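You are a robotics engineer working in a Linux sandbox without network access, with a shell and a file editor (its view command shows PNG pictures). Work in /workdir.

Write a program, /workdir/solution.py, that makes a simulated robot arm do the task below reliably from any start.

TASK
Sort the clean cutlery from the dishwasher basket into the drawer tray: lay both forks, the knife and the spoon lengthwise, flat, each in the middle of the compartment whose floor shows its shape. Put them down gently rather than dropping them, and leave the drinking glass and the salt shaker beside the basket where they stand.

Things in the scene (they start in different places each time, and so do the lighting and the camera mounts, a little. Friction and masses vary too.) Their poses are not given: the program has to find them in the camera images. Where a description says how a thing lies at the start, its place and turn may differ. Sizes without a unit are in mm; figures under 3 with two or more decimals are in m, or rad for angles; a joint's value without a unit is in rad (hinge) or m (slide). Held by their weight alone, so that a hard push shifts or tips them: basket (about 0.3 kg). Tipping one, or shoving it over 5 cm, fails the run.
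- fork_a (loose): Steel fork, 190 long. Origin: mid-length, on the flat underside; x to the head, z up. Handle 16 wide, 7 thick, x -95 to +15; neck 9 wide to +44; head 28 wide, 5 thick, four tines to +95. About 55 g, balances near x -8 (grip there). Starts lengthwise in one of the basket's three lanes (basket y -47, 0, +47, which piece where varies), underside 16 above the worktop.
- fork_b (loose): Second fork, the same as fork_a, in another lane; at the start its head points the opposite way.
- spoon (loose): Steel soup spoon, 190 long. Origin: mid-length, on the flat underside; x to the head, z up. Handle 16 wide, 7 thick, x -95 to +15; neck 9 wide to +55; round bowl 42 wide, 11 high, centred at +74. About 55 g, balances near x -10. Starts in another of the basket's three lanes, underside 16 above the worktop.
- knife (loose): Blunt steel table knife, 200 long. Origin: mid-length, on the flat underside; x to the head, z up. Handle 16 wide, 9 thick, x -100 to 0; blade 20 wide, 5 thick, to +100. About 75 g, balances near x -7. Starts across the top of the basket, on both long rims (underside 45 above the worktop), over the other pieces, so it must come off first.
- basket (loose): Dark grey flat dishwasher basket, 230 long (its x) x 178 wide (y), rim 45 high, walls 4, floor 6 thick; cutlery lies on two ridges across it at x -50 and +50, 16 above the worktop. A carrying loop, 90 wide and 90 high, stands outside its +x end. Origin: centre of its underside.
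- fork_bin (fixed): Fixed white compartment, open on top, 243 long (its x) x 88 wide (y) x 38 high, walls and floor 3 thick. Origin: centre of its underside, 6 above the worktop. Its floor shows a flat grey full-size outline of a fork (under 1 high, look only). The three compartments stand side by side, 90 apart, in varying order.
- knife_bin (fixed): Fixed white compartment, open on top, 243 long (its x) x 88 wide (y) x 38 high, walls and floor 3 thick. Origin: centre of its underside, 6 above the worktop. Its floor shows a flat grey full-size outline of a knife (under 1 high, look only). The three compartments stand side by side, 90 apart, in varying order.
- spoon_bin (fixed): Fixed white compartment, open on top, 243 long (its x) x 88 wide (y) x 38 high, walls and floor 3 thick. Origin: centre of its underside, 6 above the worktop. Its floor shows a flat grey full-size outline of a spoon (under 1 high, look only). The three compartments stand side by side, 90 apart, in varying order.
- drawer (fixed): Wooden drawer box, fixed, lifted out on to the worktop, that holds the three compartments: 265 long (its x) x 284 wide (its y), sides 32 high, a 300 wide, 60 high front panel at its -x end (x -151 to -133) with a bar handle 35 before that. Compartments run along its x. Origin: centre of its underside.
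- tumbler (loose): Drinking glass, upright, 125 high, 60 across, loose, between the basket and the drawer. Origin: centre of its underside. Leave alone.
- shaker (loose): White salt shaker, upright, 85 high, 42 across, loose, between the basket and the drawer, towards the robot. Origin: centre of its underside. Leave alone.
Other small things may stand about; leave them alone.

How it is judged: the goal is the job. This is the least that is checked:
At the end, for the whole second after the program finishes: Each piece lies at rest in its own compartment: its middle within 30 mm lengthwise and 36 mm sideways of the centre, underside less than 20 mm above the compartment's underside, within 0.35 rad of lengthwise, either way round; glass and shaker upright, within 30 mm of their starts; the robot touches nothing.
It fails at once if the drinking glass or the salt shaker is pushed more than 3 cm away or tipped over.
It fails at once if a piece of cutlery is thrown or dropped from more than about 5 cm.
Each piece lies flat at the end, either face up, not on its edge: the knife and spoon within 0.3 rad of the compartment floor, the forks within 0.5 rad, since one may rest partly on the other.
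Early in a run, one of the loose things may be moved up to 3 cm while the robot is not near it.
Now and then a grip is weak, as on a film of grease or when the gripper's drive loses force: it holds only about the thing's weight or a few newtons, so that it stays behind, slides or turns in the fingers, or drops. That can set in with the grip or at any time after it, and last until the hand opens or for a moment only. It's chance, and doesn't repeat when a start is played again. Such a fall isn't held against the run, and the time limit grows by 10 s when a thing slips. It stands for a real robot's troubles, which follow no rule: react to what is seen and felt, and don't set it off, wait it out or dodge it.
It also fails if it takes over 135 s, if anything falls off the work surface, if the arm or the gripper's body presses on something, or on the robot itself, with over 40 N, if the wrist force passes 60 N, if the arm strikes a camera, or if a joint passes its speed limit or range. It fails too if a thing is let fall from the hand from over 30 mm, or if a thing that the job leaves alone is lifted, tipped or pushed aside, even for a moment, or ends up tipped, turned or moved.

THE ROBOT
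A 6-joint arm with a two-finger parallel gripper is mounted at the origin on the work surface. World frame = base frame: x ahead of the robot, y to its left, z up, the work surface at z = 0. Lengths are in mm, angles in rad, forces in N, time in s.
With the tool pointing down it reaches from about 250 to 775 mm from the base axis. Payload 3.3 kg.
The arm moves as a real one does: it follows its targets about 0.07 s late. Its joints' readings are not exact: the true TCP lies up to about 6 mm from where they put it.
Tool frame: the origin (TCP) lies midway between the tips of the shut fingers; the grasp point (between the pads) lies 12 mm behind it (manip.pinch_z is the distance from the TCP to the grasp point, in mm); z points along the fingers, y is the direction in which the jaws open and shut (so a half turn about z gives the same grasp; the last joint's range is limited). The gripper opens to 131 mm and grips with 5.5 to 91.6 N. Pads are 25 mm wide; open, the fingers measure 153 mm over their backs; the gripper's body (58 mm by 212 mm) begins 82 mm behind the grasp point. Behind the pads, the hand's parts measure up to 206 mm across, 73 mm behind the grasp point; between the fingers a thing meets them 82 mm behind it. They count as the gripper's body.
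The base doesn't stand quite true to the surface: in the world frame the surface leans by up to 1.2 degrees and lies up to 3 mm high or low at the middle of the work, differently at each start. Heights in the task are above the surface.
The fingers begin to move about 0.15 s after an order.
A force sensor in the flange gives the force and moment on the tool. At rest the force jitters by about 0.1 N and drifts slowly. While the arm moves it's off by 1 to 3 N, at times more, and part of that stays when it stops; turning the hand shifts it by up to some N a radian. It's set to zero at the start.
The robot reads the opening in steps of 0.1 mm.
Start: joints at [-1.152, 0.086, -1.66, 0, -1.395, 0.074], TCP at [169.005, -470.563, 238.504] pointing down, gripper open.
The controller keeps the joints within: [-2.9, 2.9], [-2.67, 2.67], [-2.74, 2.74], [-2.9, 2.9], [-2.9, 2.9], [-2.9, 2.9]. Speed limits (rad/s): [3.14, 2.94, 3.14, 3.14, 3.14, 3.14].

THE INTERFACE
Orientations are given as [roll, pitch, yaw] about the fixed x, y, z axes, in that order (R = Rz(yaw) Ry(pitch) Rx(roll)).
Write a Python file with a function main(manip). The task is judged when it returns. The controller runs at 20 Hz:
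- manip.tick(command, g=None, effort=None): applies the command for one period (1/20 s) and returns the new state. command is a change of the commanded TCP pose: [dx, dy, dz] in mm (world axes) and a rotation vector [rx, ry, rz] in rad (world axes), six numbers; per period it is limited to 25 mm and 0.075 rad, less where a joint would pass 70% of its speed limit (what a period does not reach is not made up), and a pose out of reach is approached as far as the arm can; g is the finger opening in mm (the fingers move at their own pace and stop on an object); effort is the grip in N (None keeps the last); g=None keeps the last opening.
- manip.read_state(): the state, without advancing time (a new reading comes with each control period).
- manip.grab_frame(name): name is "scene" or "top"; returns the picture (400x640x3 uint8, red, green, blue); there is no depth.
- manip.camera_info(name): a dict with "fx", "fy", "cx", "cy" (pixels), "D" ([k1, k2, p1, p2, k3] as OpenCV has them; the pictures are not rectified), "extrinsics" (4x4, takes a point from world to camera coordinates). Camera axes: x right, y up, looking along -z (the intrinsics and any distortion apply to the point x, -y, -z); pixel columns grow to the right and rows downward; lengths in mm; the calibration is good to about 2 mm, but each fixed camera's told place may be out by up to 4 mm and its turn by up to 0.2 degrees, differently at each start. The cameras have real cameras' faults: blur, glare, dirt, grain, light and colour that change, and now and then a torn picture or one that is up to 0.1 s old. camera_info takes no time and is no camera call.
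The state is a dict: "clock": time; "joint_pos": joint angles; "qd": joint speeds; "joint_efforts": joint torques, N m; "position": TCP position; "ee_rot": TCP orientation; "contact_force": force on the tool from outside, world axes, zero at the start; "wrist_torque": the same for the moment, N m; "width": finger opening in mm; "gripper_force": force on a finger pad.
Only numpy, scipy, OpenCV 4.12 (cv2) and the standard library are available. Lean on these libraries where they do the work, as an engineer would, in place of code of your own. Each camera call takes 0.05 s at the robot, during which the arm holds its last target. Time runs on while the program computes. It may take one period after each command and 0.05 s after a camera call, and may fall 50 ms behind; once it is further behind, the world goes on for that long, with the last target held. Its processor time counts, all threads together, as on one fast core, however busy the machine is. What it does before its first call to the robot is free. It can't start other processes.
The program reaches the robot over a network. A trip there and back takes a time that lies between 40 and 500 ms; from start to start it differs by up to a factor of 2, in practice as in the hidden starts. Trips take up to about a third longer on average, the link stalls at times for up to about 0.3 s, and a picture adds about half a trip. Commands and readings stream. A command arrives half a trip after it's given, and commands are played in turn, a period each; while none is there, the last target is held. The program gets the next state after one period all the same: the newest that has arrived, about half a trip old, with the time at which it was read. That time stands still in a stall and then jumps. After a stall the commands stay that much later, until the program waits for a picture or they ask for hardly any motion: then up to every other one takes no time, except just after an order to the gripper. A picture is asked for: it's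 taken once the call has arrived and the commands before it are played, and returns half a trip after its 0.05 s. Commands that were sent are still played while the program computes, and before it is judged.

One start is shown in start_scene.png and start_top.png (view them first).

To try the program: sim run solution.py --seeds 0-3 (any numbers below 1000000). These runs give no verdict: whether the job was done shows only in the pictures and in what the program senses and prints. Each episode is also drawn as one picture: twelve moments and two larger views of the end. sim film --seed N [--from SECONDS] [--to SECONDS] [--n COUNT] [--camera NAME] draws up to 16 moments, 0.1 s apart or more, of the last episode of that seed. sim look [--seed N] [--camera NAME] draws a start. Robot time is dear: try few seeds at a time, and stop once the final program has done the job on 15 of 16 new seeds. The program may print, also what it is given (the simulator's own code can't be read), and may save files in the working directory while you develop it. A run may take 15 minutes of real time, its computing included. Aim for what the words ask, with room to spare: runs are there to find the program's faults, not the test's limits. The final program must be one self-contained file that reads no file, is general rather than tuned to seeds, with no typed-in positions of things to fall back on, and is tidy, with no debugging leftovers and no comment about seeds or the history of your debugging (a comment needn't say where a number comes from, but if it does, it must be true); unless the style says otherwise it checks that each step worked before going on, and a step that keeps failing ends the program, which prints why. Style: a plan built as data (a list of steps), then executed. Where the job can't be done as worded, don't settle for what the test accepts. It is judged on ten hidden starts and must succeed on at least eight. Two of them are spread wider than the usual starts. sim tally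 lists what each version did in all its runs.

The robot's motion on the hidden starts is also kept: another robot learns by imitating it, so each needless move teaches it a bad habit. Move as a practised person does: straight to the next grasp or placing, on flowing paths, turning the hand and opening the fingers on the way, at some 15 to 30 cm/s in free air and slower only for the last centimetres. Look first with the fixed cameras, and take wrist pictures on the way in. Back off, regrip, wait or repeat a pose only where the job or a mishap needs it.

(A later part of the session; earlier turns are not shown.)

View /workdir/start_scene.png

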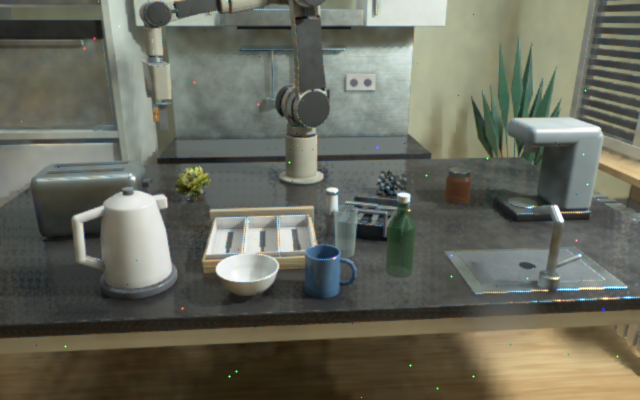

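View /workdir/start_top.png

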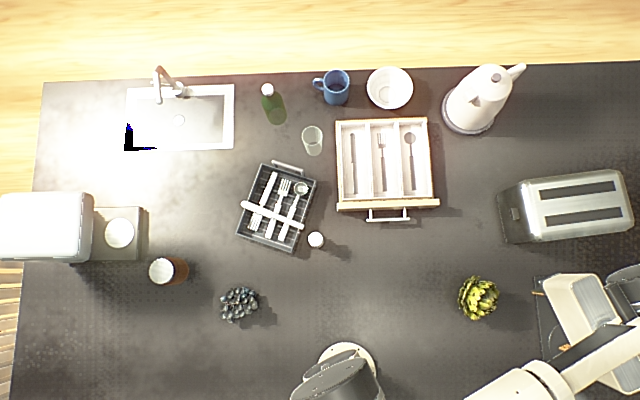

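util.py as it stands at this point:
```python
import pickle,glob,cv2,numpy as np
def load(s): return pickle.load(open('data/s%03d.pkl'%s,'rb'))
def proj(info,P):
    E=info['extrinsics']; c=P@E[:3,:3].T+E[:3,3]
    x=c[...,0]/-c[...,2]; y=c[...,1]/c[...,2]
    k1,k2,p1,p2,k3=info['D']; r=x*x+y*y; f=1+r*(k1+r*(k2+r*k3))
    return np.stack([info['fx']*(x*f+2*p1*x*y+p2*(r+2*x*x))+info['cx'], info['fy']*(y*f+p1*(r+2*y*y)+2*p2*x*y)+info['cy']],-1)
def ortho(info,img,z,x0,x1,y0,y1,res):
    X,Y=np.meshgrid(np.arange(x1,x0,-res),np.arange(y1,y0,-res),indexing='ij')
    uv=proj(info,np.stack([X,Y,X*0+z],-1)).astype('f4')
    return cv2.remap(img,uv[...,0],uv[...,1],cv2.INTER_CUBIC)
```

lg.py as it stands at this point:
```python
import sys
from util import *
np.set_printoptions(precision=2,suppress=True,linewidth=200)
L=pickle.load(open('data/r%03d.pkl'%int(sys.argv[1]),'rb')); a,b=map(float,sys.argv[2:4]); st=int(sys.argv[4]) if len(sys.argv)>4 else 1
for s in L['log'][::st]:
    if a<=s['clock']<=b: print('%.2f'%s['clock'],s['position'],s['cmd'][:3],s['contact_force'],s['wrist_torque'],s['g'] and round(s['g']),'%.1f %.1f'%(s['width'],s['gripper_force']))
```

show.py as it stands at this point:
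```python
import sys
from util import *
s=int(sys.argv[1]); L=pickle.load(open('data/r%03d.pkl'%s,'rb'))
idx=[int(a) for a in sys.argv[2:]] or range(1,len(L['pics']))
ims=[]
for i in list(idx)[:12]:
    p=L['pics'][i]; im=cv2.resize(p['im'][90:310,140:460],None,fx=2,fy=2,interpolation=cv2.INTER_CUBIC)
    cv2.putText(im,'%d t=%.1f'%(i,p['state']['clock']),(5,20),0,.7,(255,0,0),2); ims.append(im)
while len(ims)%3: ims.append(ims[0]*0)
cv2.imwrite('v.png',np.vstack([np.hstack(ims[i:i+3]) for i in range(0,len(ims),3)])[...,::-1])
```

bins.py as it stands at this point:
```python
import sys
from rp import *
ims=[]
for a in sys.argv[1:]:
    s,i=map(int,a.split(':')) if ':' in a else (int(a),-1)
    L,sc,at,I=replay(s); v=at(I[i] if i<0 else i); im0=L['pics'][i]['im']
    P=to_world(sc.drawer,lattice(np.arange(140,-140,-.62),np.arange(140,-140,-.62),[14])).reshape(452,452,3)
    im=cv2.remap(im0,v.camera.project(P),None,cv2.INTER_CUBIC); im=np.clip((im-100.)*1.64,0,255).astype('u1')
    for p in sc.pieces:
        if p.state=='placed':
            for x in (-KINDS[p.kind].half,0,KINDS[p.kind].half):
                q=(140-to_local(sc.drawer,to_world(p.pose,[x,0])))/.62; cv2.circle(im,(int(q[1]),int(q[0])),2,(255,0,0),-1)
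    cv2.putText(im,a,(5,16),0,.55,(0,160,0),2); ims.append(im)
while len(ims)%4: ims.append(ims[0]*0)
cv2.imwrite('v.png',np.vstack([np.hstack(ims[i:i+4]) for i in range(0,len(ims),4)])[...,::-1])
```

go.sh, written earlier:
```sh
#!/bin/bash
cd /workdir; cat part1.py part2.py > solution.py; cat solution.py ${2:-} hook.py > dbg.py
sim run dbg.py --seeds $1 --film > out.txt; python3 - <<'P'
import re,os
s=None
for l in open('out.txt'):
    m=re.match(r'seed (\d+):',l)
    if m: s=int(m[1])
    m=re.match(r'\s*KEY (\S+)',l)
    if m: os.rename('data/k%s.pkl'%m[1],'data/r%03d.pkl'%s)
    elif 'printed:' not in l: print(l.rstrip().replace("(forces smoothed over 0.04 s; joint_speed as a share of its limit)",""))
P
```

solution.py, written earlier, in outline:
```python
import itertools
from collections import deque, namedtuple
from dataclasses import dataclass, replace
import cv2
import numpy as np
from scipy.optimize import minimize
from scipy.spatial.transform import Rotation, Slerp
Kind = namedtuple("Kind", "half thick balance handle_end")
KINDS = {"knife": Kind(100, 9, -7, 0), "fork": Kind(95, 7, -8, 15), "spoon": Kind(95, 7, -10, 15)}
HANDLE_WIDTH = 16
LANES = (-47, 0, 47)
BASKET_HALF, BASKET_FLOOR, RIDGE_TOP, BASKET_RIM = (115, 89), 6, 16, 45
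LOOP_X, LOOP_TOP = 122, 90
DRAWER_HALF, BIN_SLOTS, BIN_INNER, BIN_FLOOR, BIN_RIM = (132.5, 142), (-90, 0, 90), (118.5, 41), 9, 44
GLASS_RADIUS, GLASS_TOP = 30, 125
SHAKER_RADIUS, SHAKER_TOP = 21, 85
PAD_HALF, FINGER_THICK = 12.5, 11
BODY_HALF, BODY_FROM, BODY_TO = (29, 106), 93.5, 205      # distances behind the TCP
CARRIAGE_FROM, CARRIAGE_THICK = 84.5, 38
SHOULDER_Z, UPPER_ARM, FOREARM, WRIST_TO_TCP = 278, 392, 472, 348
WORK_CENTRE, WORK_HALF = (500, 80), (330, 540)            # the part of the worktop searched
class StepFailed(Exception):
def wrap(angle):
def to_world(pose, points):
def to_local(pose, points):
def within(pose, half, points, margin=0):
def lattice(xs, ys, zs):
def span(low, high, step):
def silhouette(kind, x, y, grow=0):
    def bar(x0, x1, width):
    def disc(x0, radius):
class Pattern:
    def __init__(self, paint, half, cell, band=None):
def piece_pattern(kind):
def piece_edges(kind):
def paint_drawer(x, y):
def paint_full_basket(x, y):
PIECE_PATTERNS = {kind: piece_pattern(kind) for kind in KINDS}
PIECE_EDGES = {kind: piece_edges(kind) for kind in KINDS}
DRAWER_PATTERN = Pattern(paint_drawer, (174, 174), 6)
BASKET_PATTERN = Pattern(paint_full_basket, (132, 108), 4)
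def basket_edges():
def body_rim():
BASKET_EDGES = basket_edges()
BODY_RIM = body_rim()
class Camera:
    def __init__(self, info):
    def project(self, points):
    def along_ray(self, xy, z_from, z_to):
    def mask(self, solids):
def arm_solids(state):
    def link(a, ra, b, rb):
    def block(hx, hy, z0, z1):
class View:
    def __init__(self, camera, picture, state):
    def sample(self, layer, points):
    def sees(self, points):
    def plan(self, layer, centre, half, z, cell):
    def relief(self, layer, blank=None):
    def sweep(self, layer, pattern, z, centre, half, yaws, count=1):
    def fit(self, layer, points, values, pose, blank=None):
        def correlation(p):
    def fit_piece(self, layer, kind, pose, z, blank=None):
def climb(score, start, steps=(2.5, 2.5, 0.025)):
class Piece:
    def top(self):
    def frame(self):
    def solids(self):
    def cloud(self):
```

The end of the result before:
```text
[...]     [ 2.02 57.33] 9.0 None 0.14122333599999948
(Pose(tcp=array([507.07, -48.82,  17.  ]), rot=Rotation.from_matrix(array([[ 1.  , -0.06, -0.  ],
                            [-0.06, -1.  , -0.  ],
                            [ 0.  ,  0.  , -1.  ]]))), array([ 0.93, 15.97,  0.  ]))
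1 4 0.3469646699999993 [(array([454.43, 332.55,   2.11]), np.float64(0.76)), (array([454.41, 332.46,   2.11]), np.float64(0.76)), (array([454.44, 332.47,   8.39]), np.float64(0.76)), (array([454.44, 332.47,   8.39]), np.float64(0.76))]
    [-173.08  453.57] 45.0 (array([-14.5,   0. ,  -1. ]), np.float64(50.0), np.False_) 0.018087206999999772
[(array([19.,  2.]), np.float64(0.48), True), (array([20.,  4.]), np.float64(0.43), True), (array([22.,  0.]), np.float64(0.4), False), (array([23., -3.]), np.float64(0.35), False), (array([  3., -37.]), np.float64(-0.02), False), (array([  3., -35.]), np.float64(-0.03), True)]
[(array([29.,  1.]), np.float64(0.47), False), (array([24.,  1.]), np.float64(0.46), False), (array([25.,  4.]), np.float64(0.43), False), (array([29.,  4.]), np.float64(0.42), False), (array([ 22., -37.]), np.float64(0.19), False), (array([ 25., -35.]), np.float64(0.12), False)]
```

```bash
cd /workdir; cat > t12.py <<'E'
import time,copy
from util import *
from solution import *
np.set_printoptions(precision=2,suppress=True,linewidth=200)
st=load(0)['state']; rng=np.random.default_rng(1); S=[]
for s in range(26):
    d=load(s); sc=Scene(View(Camera(d['top_info']),np.mean(d['top'][:2],0),st)); sc.first_view=None; S.append(sc)
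def boxd(pose,half,p): return np.linalg.norm(np.maximum(np.abs(to_local(pose,p))-half,0))
n=fail=0; G=[]; T=[]
while n<220:
    sc=copy.deepcopy(S[rng.integers(26)])
    if rng.random()<.5: g=to_world(sc.basket,[rng.uniform(-100,100),-rng.uniform(135,175)])
    else: g=to_world(sc.drawer,[rng.uniform(-100,100),rng.uniform(192,230)])
    if min(boxd(sc.basket,BASKET_HALF,g),boxd(sc.drawer,DRAWER_HALF,g))<46: continue
    sh=g+[-rng.uniform(90,200),rng.uniform(-50,50)]
    if min(boxd(sc.basket,BASKET_HALF,sh),boxd(sc.drawer,DRAWER_HALF,sh))<40: continue
    sc.rounds=dict(glass=g,shaker=sh); n+=1; rot=Rotation.from_euler('xyz',st['ee_rot']); m=99
    for p in sc.pieces:
        t=time.process_time(); P=Planner(sc,p); gr=P.grasp(rot); T.append(time.process_time()-t)
        if gr is None: fail+=1; print('none',p.kind,to_local(sc.basket,g).round(),to_local(sc.drawer,g).round(),sc.slots[p.kind],to_local(sc.basket,p.pose[:2]).round(),sc.drawer,sc.basket); break
        pl,_=P.placing(gr.hold,gr.pose.rot)
        m=min(m,*gaps(gr.pose,gr.opening,P.keep_off),*gaps(pl.pose,22,P.keep_off),*gaps(Pose(pl.pose.tcp+pl.entry+[0,0,20],pl.pose.rot),22,P.keep_off))
        p.pose,p.z,p.state=pl.piece_pose,9,'placed'; rot=pl.pose.rot
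    G.append(m)
print(n,fail,np.percentile(G,[0,1,3,10,25,50]),max(T))
E
OMP_NUM_THREADS=1 python3 t12.py; ./go.sh 9-12 inj.py
```

```text
220 0 [ 7.78 12.   12.9  14.93 16.38 17.82] 0.8428814469999963
seed 9: ran (77.92 s, 2.26 s of it while the program computed)
  peaks : {'wrist_N': 32.2, 'joint_speed': 0.49}
      1.7 grasp knife tcp [559.7 143.7  44. ] along -14 tilt 0.00 open 50 snug 0
      5.8 grasp knife tcp [559.7 143.7  44. ] along -14 tilt 0.00 open 50 snug 0
     14.3   touch 9.5 in 2.9s w 15.6
     15.5 grasp spoon tcp [525.2 173.3  15.6] along -10 tilt 0.00 open 35 snug 0
     22.7   touch 3.8 in 4.3s w 35.8
     30.7   touch 6.8 in 3.1s w 15.9
     31.9 grasp fork tcp [522.2 126.4  17.8] along -10 tilt -0.24 open 36 snug 0
          INJECT drop at [513.4 123.9 100.9]
    place fork: it slipped from the fingers; trying again
    find fork: the arm did not follow its path; trying again
     41.2 found fork [542.6 151.6] yaw -0.70 z 16 slope 0.00 waiting
     41.2 grasp fork tcp [535.1 156.5  16.7] along -9 tilt -0.12 open 48 snug 0
          INJECT drop at [544.3  58.8 174.8]
    place fork: it slipped from the fingers; trying again
     50.4 found fork [584.   40.5] yaw -0.01 z 0 slope 0.00 waiting
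     50.5 grasp fork tcp [534.9  37.8   0.6] along -49 tilt 0.12 open 34 snug 0
     54.8   touch -2.1 in 1.4s w 34.2
     61.6   touch 8.0 in 3.0s w 15.7
     62.8 grasp fork tcp [557.1 212.1  15.5] along -8 tilt 0.00 open 36 snug 0
     73.1   touch 6.2 in 3.0s w 15.7
    All four pieces are in the drawer.
    levels -50:0.5 173:-4.8 -232:-2.2 38:-3.6 -162:-2.5 -124:-2.8
    hand 144:[9.2 2.1] 142:[9.1 2.3] 171:[6.3 4.5] 124:[6.6 3.1] 154:[6.7 3.8] -165:[8.  1.7] 209:[8.3 4.8] -273:[7.1 2.3]
seed 10: ran (108.02 s, 6.67 s of it while the program computed)
  peaks : {'wrist_N': 34.19, 'joint_speed': 0.5}
      1.2 grasp knife tcp [541.7 198.5  44. ] along -14 tilt 0.00 open 50 snug 0
      5.4 grasp knife tcp [541.7 198.5  44. ] along -14 tilt 0.00 open 50 snug 0
          INJECT drop at [517.7  -4.8 175. ]
    place knife: it slipped from the fingers; trying again
     16.1 found knife [500.3 -52.2] yaw 3.00 z 9 slope 0.00 waiting
     16.2 no grasp
     22.8   touch 16.9 in 4.4s w 0.5
    pick knife: it lay too close to something and had to be pulled clear; trying again
     26.4 found knife [502.  -35.3] yaw -0.14 z 9 slope 0.00 waiting
     26.4 grasp knife tcp [488.1 -30.2   8. ] along -14 tilt 0.00 open 36 snug 1
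     34.0   touch 8.6 in 5.6s w 36.5
     40.4   touch 8.1 in 3.2s w 19.7
     41.3 grasp spoon tcp [597.8 238.7  15.5] along -10 tilt 0.00 open 34 snug 0
     46.2   touch 5.6 in 1.8s w 34.7
     51.0   touch 8.5 in 0.9s w 15.9
     52.1 grasp fork tcp [573.8 146.6  15.5] along -8 tilt 0.00 open 35 snug 0
     59.8   touch 7.3 in 1.3s w 15.7
     60.8 grasp fork tcp [576.6 197.4  15.5] along -8 tilt 0.00 open 38 snug 0
          INJECT drop at [522.1 -22.7 175. ]
    place fork: it slipped from the fingers; trying again
     69.7 found fork [ 510.3 -149.3] yaw -0.09 z 9 slope 0.00 waiting
     69.9 no grasp
     73.7   touch 18.3 in 1.8s w 0.5
    pick fork: it lay too close to something and had to be pulled clear; trying again
     79.7 found fork [476.7 -90. ] yaw 3.13 z 9 slope 0.00 waiting
     79.7 no grasp
     84.5   touch 15.9 in 2.5s w 0.5
    pick fork: it lay too close to something and had to be pulled clear; trying again
     88.0 found fork [ 514.4 -153.5] yaw -0.04 z 9 slope 0.00 waiting
     88.2 no grasp
     92.7   touch 14.1 in 2.7s w 0.5
    pick fork: it lay too close to something and had to be pulled clear; trying again
     98.6 found fork [508.4 -93.1] yaw 3.13 z 9 slope 0.00 waiting
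     98.8 no grasp
    105.3   touch 7.5 in 4.1s w 0.5
    Stopped: pick fork: it lay too close to something and had to be pulled clear
    levels -30:-0.4 -117:-0.9 239:-0.4 -27:-0.5 -224:-1.7
    hand 199:[3.2 0.2] 198:[ 4.  -0.1] 128:[ 1.8 -0.1] 71:[ 4.5 -2.1] -117:[ 3.1 -2. ] 239:[1.3 0.7] 147:[2.6 1.1] -223:[ 2.3 -0.9] 197:[2.7 1.1] -330:[ 0.9 -1.6] -330:[ 0.5 -0.4] -330:[ 1. -2.] -273:[ 0.8 -1.7] -330:[ 0.7 -0.8] -330:[ 1.  -2.3]
seed 11: ran (44.6 s, 4.72 s of it while the program computed)
  peaks : {'wrist_N': 22.0, 'joint_speed': 0.56}
      1.3 grasp knife tcp [603.8 173.2  44. ] along -14 tilt 0.00 open 50 snug 0
      5.4 grasp knife tcp [603.8 173.2  44. ] along -14 tilt 0.00 open 50 snug 0
     13.5   touch 10.8 in 2.7s w 15.6
     14.4 grasp spoon tcp [546.5 181.7  17.8] along -8 tilt 0.24 open 35 snug 0
     21.7   touch 2.7 in 3.7s w 35.6
          INJECT drop at [526.7 115.3 172.5]
    place spoon: it slipped from the fingers; trying again
    find spoon: the arm did not follow its path; trying again
     30.5 found spoon [544.3  63.4] yaw -0.53 z 0 slope 0.00 waiting
     30.7 no grasp
    pick spoon: there is no room to grasp it and lay it down; trying again
     34.5 found spoon [545.2  62.1] yaw 2.60 z 0 slope 0.00 waiting
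     34.7 grasp spoon tcp [578.1  40.    1.4] along -40 tilt 0.24 open 45 snug 0
     38.7   touch 3.9 in 1.5s w 45.6
    pick spoon: the fingers did not shut on its handle; trying again
     43.0 found spoon [569.5  63.1] yaw -0.53 z 0 slope 0.00 waiting
     43.1 no grasp
    Stopped: pick spoon: there is no room to grasp it and lay it down
    levels -276:1.8 182:-6.3 40:-5.1
    hand 173:[-0.   1.4] -277:[ 0.  -2.6] -215:[-1.5 -1.3] -215:[ 1.3 -3. ] -215:[-0.2 -2.4] 42:[-3.4  1.7] -158:[-2.5 -0.2]
seed 12: ran (59.65 s, 2.16 s of it while the program computed)
  peaks : {'wrist_N': 41.96, 'joint_speed': 0.46}
      1.9 grasp knife tcp [529.5 409.8  47.3] along -11 tilt 0.36 open 50 snug 0
      7.1 grasp knife tcp [529.5 409.8  47.3] along -11 tilt 0.36 open 50 snug 0
     15.1   touch 20.3 in 2.5s w 15.2
     16.2 grasp spoon tcp [447.8 447.6  15.5] along -10 tilt 0.00 open 35 snug 0
     24.3   touch 0.5 in 4.6s w 35.1
     32.2   touch 9.6 in 2.7s w 15.9
     33.5 grasp fork tcp [479.2 360.1  15.5] along -8 tilt 0.00 open 36 snug 0
     43.5   touch 10.9 in 1.5s w 15.7
     44.6 grasp fork tcp [490.8 413.   15.5] along -8 tilt 0.00 open 38 snug 0
     54.9   touch 10.8 in 1.0s w 15.7
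    All four pieces are in the drawer.
    levels -42:2.0 448:-5.5 -129:0.6 -234:1.9 -204:1.8
    hand -42:[2.3 2.3] 445:[0.9 2.9] -131:[4.1 3.7] 357:[2.  4.4] -237:[3.4 1.2] 410:[1.8 4.3] -330:[ 3.1 -0.8]
seed 9 drawn, picture: /workdir/pics/film_44_9.png
seed 10 drawn, picture: /workdir/pics/film_44_10.png
seed 11 drawn, picture: /workdir/pics/film_44_11.png
seed 12 drawn, picture: /workdir/pics/film_44_12.png
4 run
```

```bash
cd /workdir; python3 - <<'E'
from util import *
for s in (9,10,12):
    L=pickle.load(open('data/r%03d.pkl'%s,'rb')); F=np.array([np.linalg.norm(x['contact_force']) for x in L['log']]); t=np.array([x['clock'] for x in L['log']])
    print(s,len(L['pics']),[(round(t[i],1),round(F[i])) for i in range(1,len(F)-1) if F[i]>22 and F[i]==F[max(0,i-15):i+15].max()])
E
python3 lg.py 12 14.6 17 2; echo; python3 lg.py 11 24.5 27 2;  python3 show.py 10 15 16 17 18 19 20; cp v.png v10.png; python3 show.py 11 5 6 7 8 9 10; cp v.png v11.png; python3 bins.py 9 12:9 12
```

View /workdir/v10.png

View /workdir/v11.png

View /workdir/v.png

```text
9 15 [(np.float64(55.2), 30), (np.float64(62.0), 30), (np.float64(73.7), 24)]
10 20 [(np.float64(75.0), 24), (np.float64(93.6), 23), (np.float64(106.1), 34)]
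12 11 [(np.float64(33.8), 41)]
14.65 [522.14 -42.31  21.18] [ 0.    0.   -0.26] [ 0.57 -0.61 -0.26] [-0.36 -0.41 -0.04] None 15.1 18.0
14.72 [522.16 -42.32  20.76] [ 0.    0.   -0.22] [ 0.64 -0.55 -0.44] [-0.37 -0.4  -0.03] None 15.1 18.0
14.84 [522.01 -42.3   20.23] [ 0.    0.   -0.26] [ 0.9  -0.72  1.14] [-0.28 -0.38 -0.07] None 15.2 18.0
14.95 [522.   -42.29  20.21] [ 0.    0.   -0.05] [ 1.09 -0.88  1.47] [-0.26 -0.39 -0.06] None 15.2 18.0
15.05 [522.04 -42.3   20.14] [0. 0. 0.] [ 0.14 -0.31  3.02] [-0.09 -0.11 -0.05] None 15.2 18.0
15.13 [522.02 -42.24  19.98] [0.   0.   0.01] [ 0.76 -0.79  6.92] [ 0.12  0.04 -0.09] 15 15.2 18.1
15.23 [522.02 -42.19  19.86] [0.   0.   0.07] [ 0.82 -0.63 10.53] [ 0.31  0.26 -0.08] 15 15.2 18.1
15.33 [522.02 -42.15  19.76] [0.   0.   0.35] [ 0.7  -0.83 13.53] [ 0.48  0.41 -0.1 ] 21 15.2 18.2
15.42 [522.02 -42.14  19.75] [0. 0. 0.] [ 1.01 -0.86 13.83] [ 0.49  0.45 -0.08] None 15.2 18.2
16.26 [521.82 -42.05  20.54] [0.   0.   1.22] [ 0.64 -0.96 -0.23] [-0.34 -0.37 -0.04] None 21.4 0.0
16.36 [521.9  -42.05  21.18] [0.   0.   3.56] [ 0.77 -1.01 -0.09] [-0.33 -0.37 -0.05] None 21.4 0.0
16.43 [521.91 -42.05  21.48] [0.   0.   6.51] [ 0.51 -1.03 -0.04] [-0.35 -0.38 -0.04] None 21.4 0.0
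16.53 [521.89 -42.05  21.67] [0.   0.   9.51] [ 0.64 -0.89 -0.13] [-0.34 -0.39 -0.03] None 21.4 0.0
16.66 [521.58 -41.98  22.34] [ 0.    0.   12.49] [ 0.92 -0.81 -0.54] [-0.36 -0.39 -0.04] None 21.4 0.0
16.75 [520.75 -41.77  25.39] [ 0.    0.   13.37] [ 0.84 -0.71 -1.25] [-0.38 -0.41 -0.04] None 21.4 0.0
16.84 [519.32 -41.39  33.02] [-0.16  1.03 10.41] [ 0.17 -0.93 -1.61] [-0.35 -0.39 -0.04] None 21.4 0.0
16.94 [519.71 -41.66  48.57] [-0.79  5.02  8.  ] [ 0.44 -0.59 -1.6 ] [-0.36 -0.41 -0.04] 35 21.4 0.0

24.52 [510.06  57.61 180.02] [ -4.03 -13.33   0.  ] [0.88 1.67 0.47] [0.14 0.26 0.03] None 23.6 0.0
24.62 [501.49  30.6  179.7 ] [ -4.03 -13.33   0.  ] [-0.15  0.89 -0.  ] [0.09 0.29 0.01] None 20.1 0.0
24.73 [493.44   3.82 179.91] [ -4.02 -13.3   -0.89] [-0.94  0.59  0.7 ] [0.08 0.31 0.01] None 4.0 0.0
24.79 [488.15 -13.99 180.05] [-2.8  -9.27 -2.21] [0.46 0.47 1.62] [ 0.06  0.32 -0.  ] None 1.0 0.0
24.93 [477.53 -49.62 180.19] [-1.61 -5.32 -2.14] [0.19 0.98 0.58] [0.03 0.33 0.02] None 0.5 0.0
25.01 [471.86 -70.06 180.38] [-0.54 -1.77 -0.71] [0.11 0.74 0.27] [0.04 0.33 0.  ] None 0.5 0.0
25.12 [465.45 -96.17 179.83] [0. 0. 0.] [0.59 0.64 0.72] [-0.04  0.31 -0.01] None 0.5 0.0
25.23 [ 458.29 -119.16  177.49] [0. 0. 0.] [ 0.9  -0.16  1.22] [-0.13  0.35 -0.03] None 0.5 0.0
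25.33 [ 453.96 -132.48  173.48] [0. 0. 0.] [ 0.63 -0.93  0.18] [-0.13  0.37 -0.03] None 0.5 0.0
25.39 [ 452.78 -135.81  171.68] [0. 0. 0.] [ 0.24 -0.43  0.3 ] [-0.12  0.38 -0.02] None 0.5 0.0
25.52 [ 452.15 -136.86  170.08] [0. 0. 0.] [0.98 0.93 1.02] [-0.02  0.31  0.01] None 1.4 0.0
25.59 [ 451.85 -136.81  168.86] [0. 0. 0.] [1.09 0.98 0.99] [-0.03  0.32  0.  ] None 13.2 0.0
25.73 [ 450.97 -136.59  166.64] [0. 0. 0.] [1.02 1.17 1.24] [ 0.    0.32 -0.  ] None 35.8 0.0
25.79 [ 450.84 -136.56  166.16] [0. 0. 0.] [1.15 1.28 1.4 ] [-0.    0.31  0.  ] None 37.4 0.0
25.91 [ 450.77 -136.55  165.69] [0. 0. 0.] [1.18 0.92 1.2 ] [-0.    0.31 -0.01] None 37.9 0.0
26.02 [ 450.74 -136.48  165.48] [0. 0. 0.] [1.31 0.84 1.11] [-0.01  0.31  0.  ] None 38.0 0.0
26.12 [ 450.73 -136.41  165.37] [0. 0. 0.] [1.16 0.9  1.19] [-0.02  0.32  0.  ] None 38.0 0.0
26.23 [ 450.72 -136.41  165.3 ] [0. 0. 0.] [0.92 0.89 1.19] [-0.02  0.31  0.  ] None 38.0 0.0
26.32 [ 450.72 -136.41  165.27] [ 0.04 -0.78  1.57] [0.95 0.63 1.47] [-0.02  0.32 -0.01] 38 38.0 0.0
26.38 [ 450.72 -136.41  165.26] [ 0.25 -4.65  1.84] [1.17 0.67 1.04] [-0.03  0.32 -0.  ] 38 38.0 0.0
26.47 [ 450.72 -136.41  165.25] [ 0.43 -7.92  0.9 ] [0.9  0.81 1.28] [-0.01  0.31  0.01] 38 38.0 0.0
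26.61 [ 450.67 -136.56  165.24] [  0.58 -10.64   0.1 ] [1.14 0.98 1.19] [-0.01  0.31  0.02] 38 38.0 0.0
26.69 [ 449.99 -137.73  165.62] [ 0.44 -8.16  0.  ] [ 0.9   1.38 -0.29] [0.04 0.31 0.02] 38 38.0 0.0
26.82 [ 449.68 -147.3   171.8 ] [ 0.28 -5.18  0.  ] [0.62 2.49 0.63] [0.08 0.33 0.03] 38 38.0 0.0
26.91 [ 450.77 -160.03  174.91] [ 0.1  -1.82  0.  ] [0.14 2.68 0.71] [0.07 0.31 0.02] 38 38.0 0.0
Traceback (most recent call last):
  File "/workdir/show.py", line 7, in <module>
    p=L['pics'][i]; im=cv2.resize(p['im'][90:310,140:460],None,fx=2,fy=2,interpolation=cv2.INTER_CUBIC)
      ~~~~~~~~~^^^
IndexError: list index out of range
```

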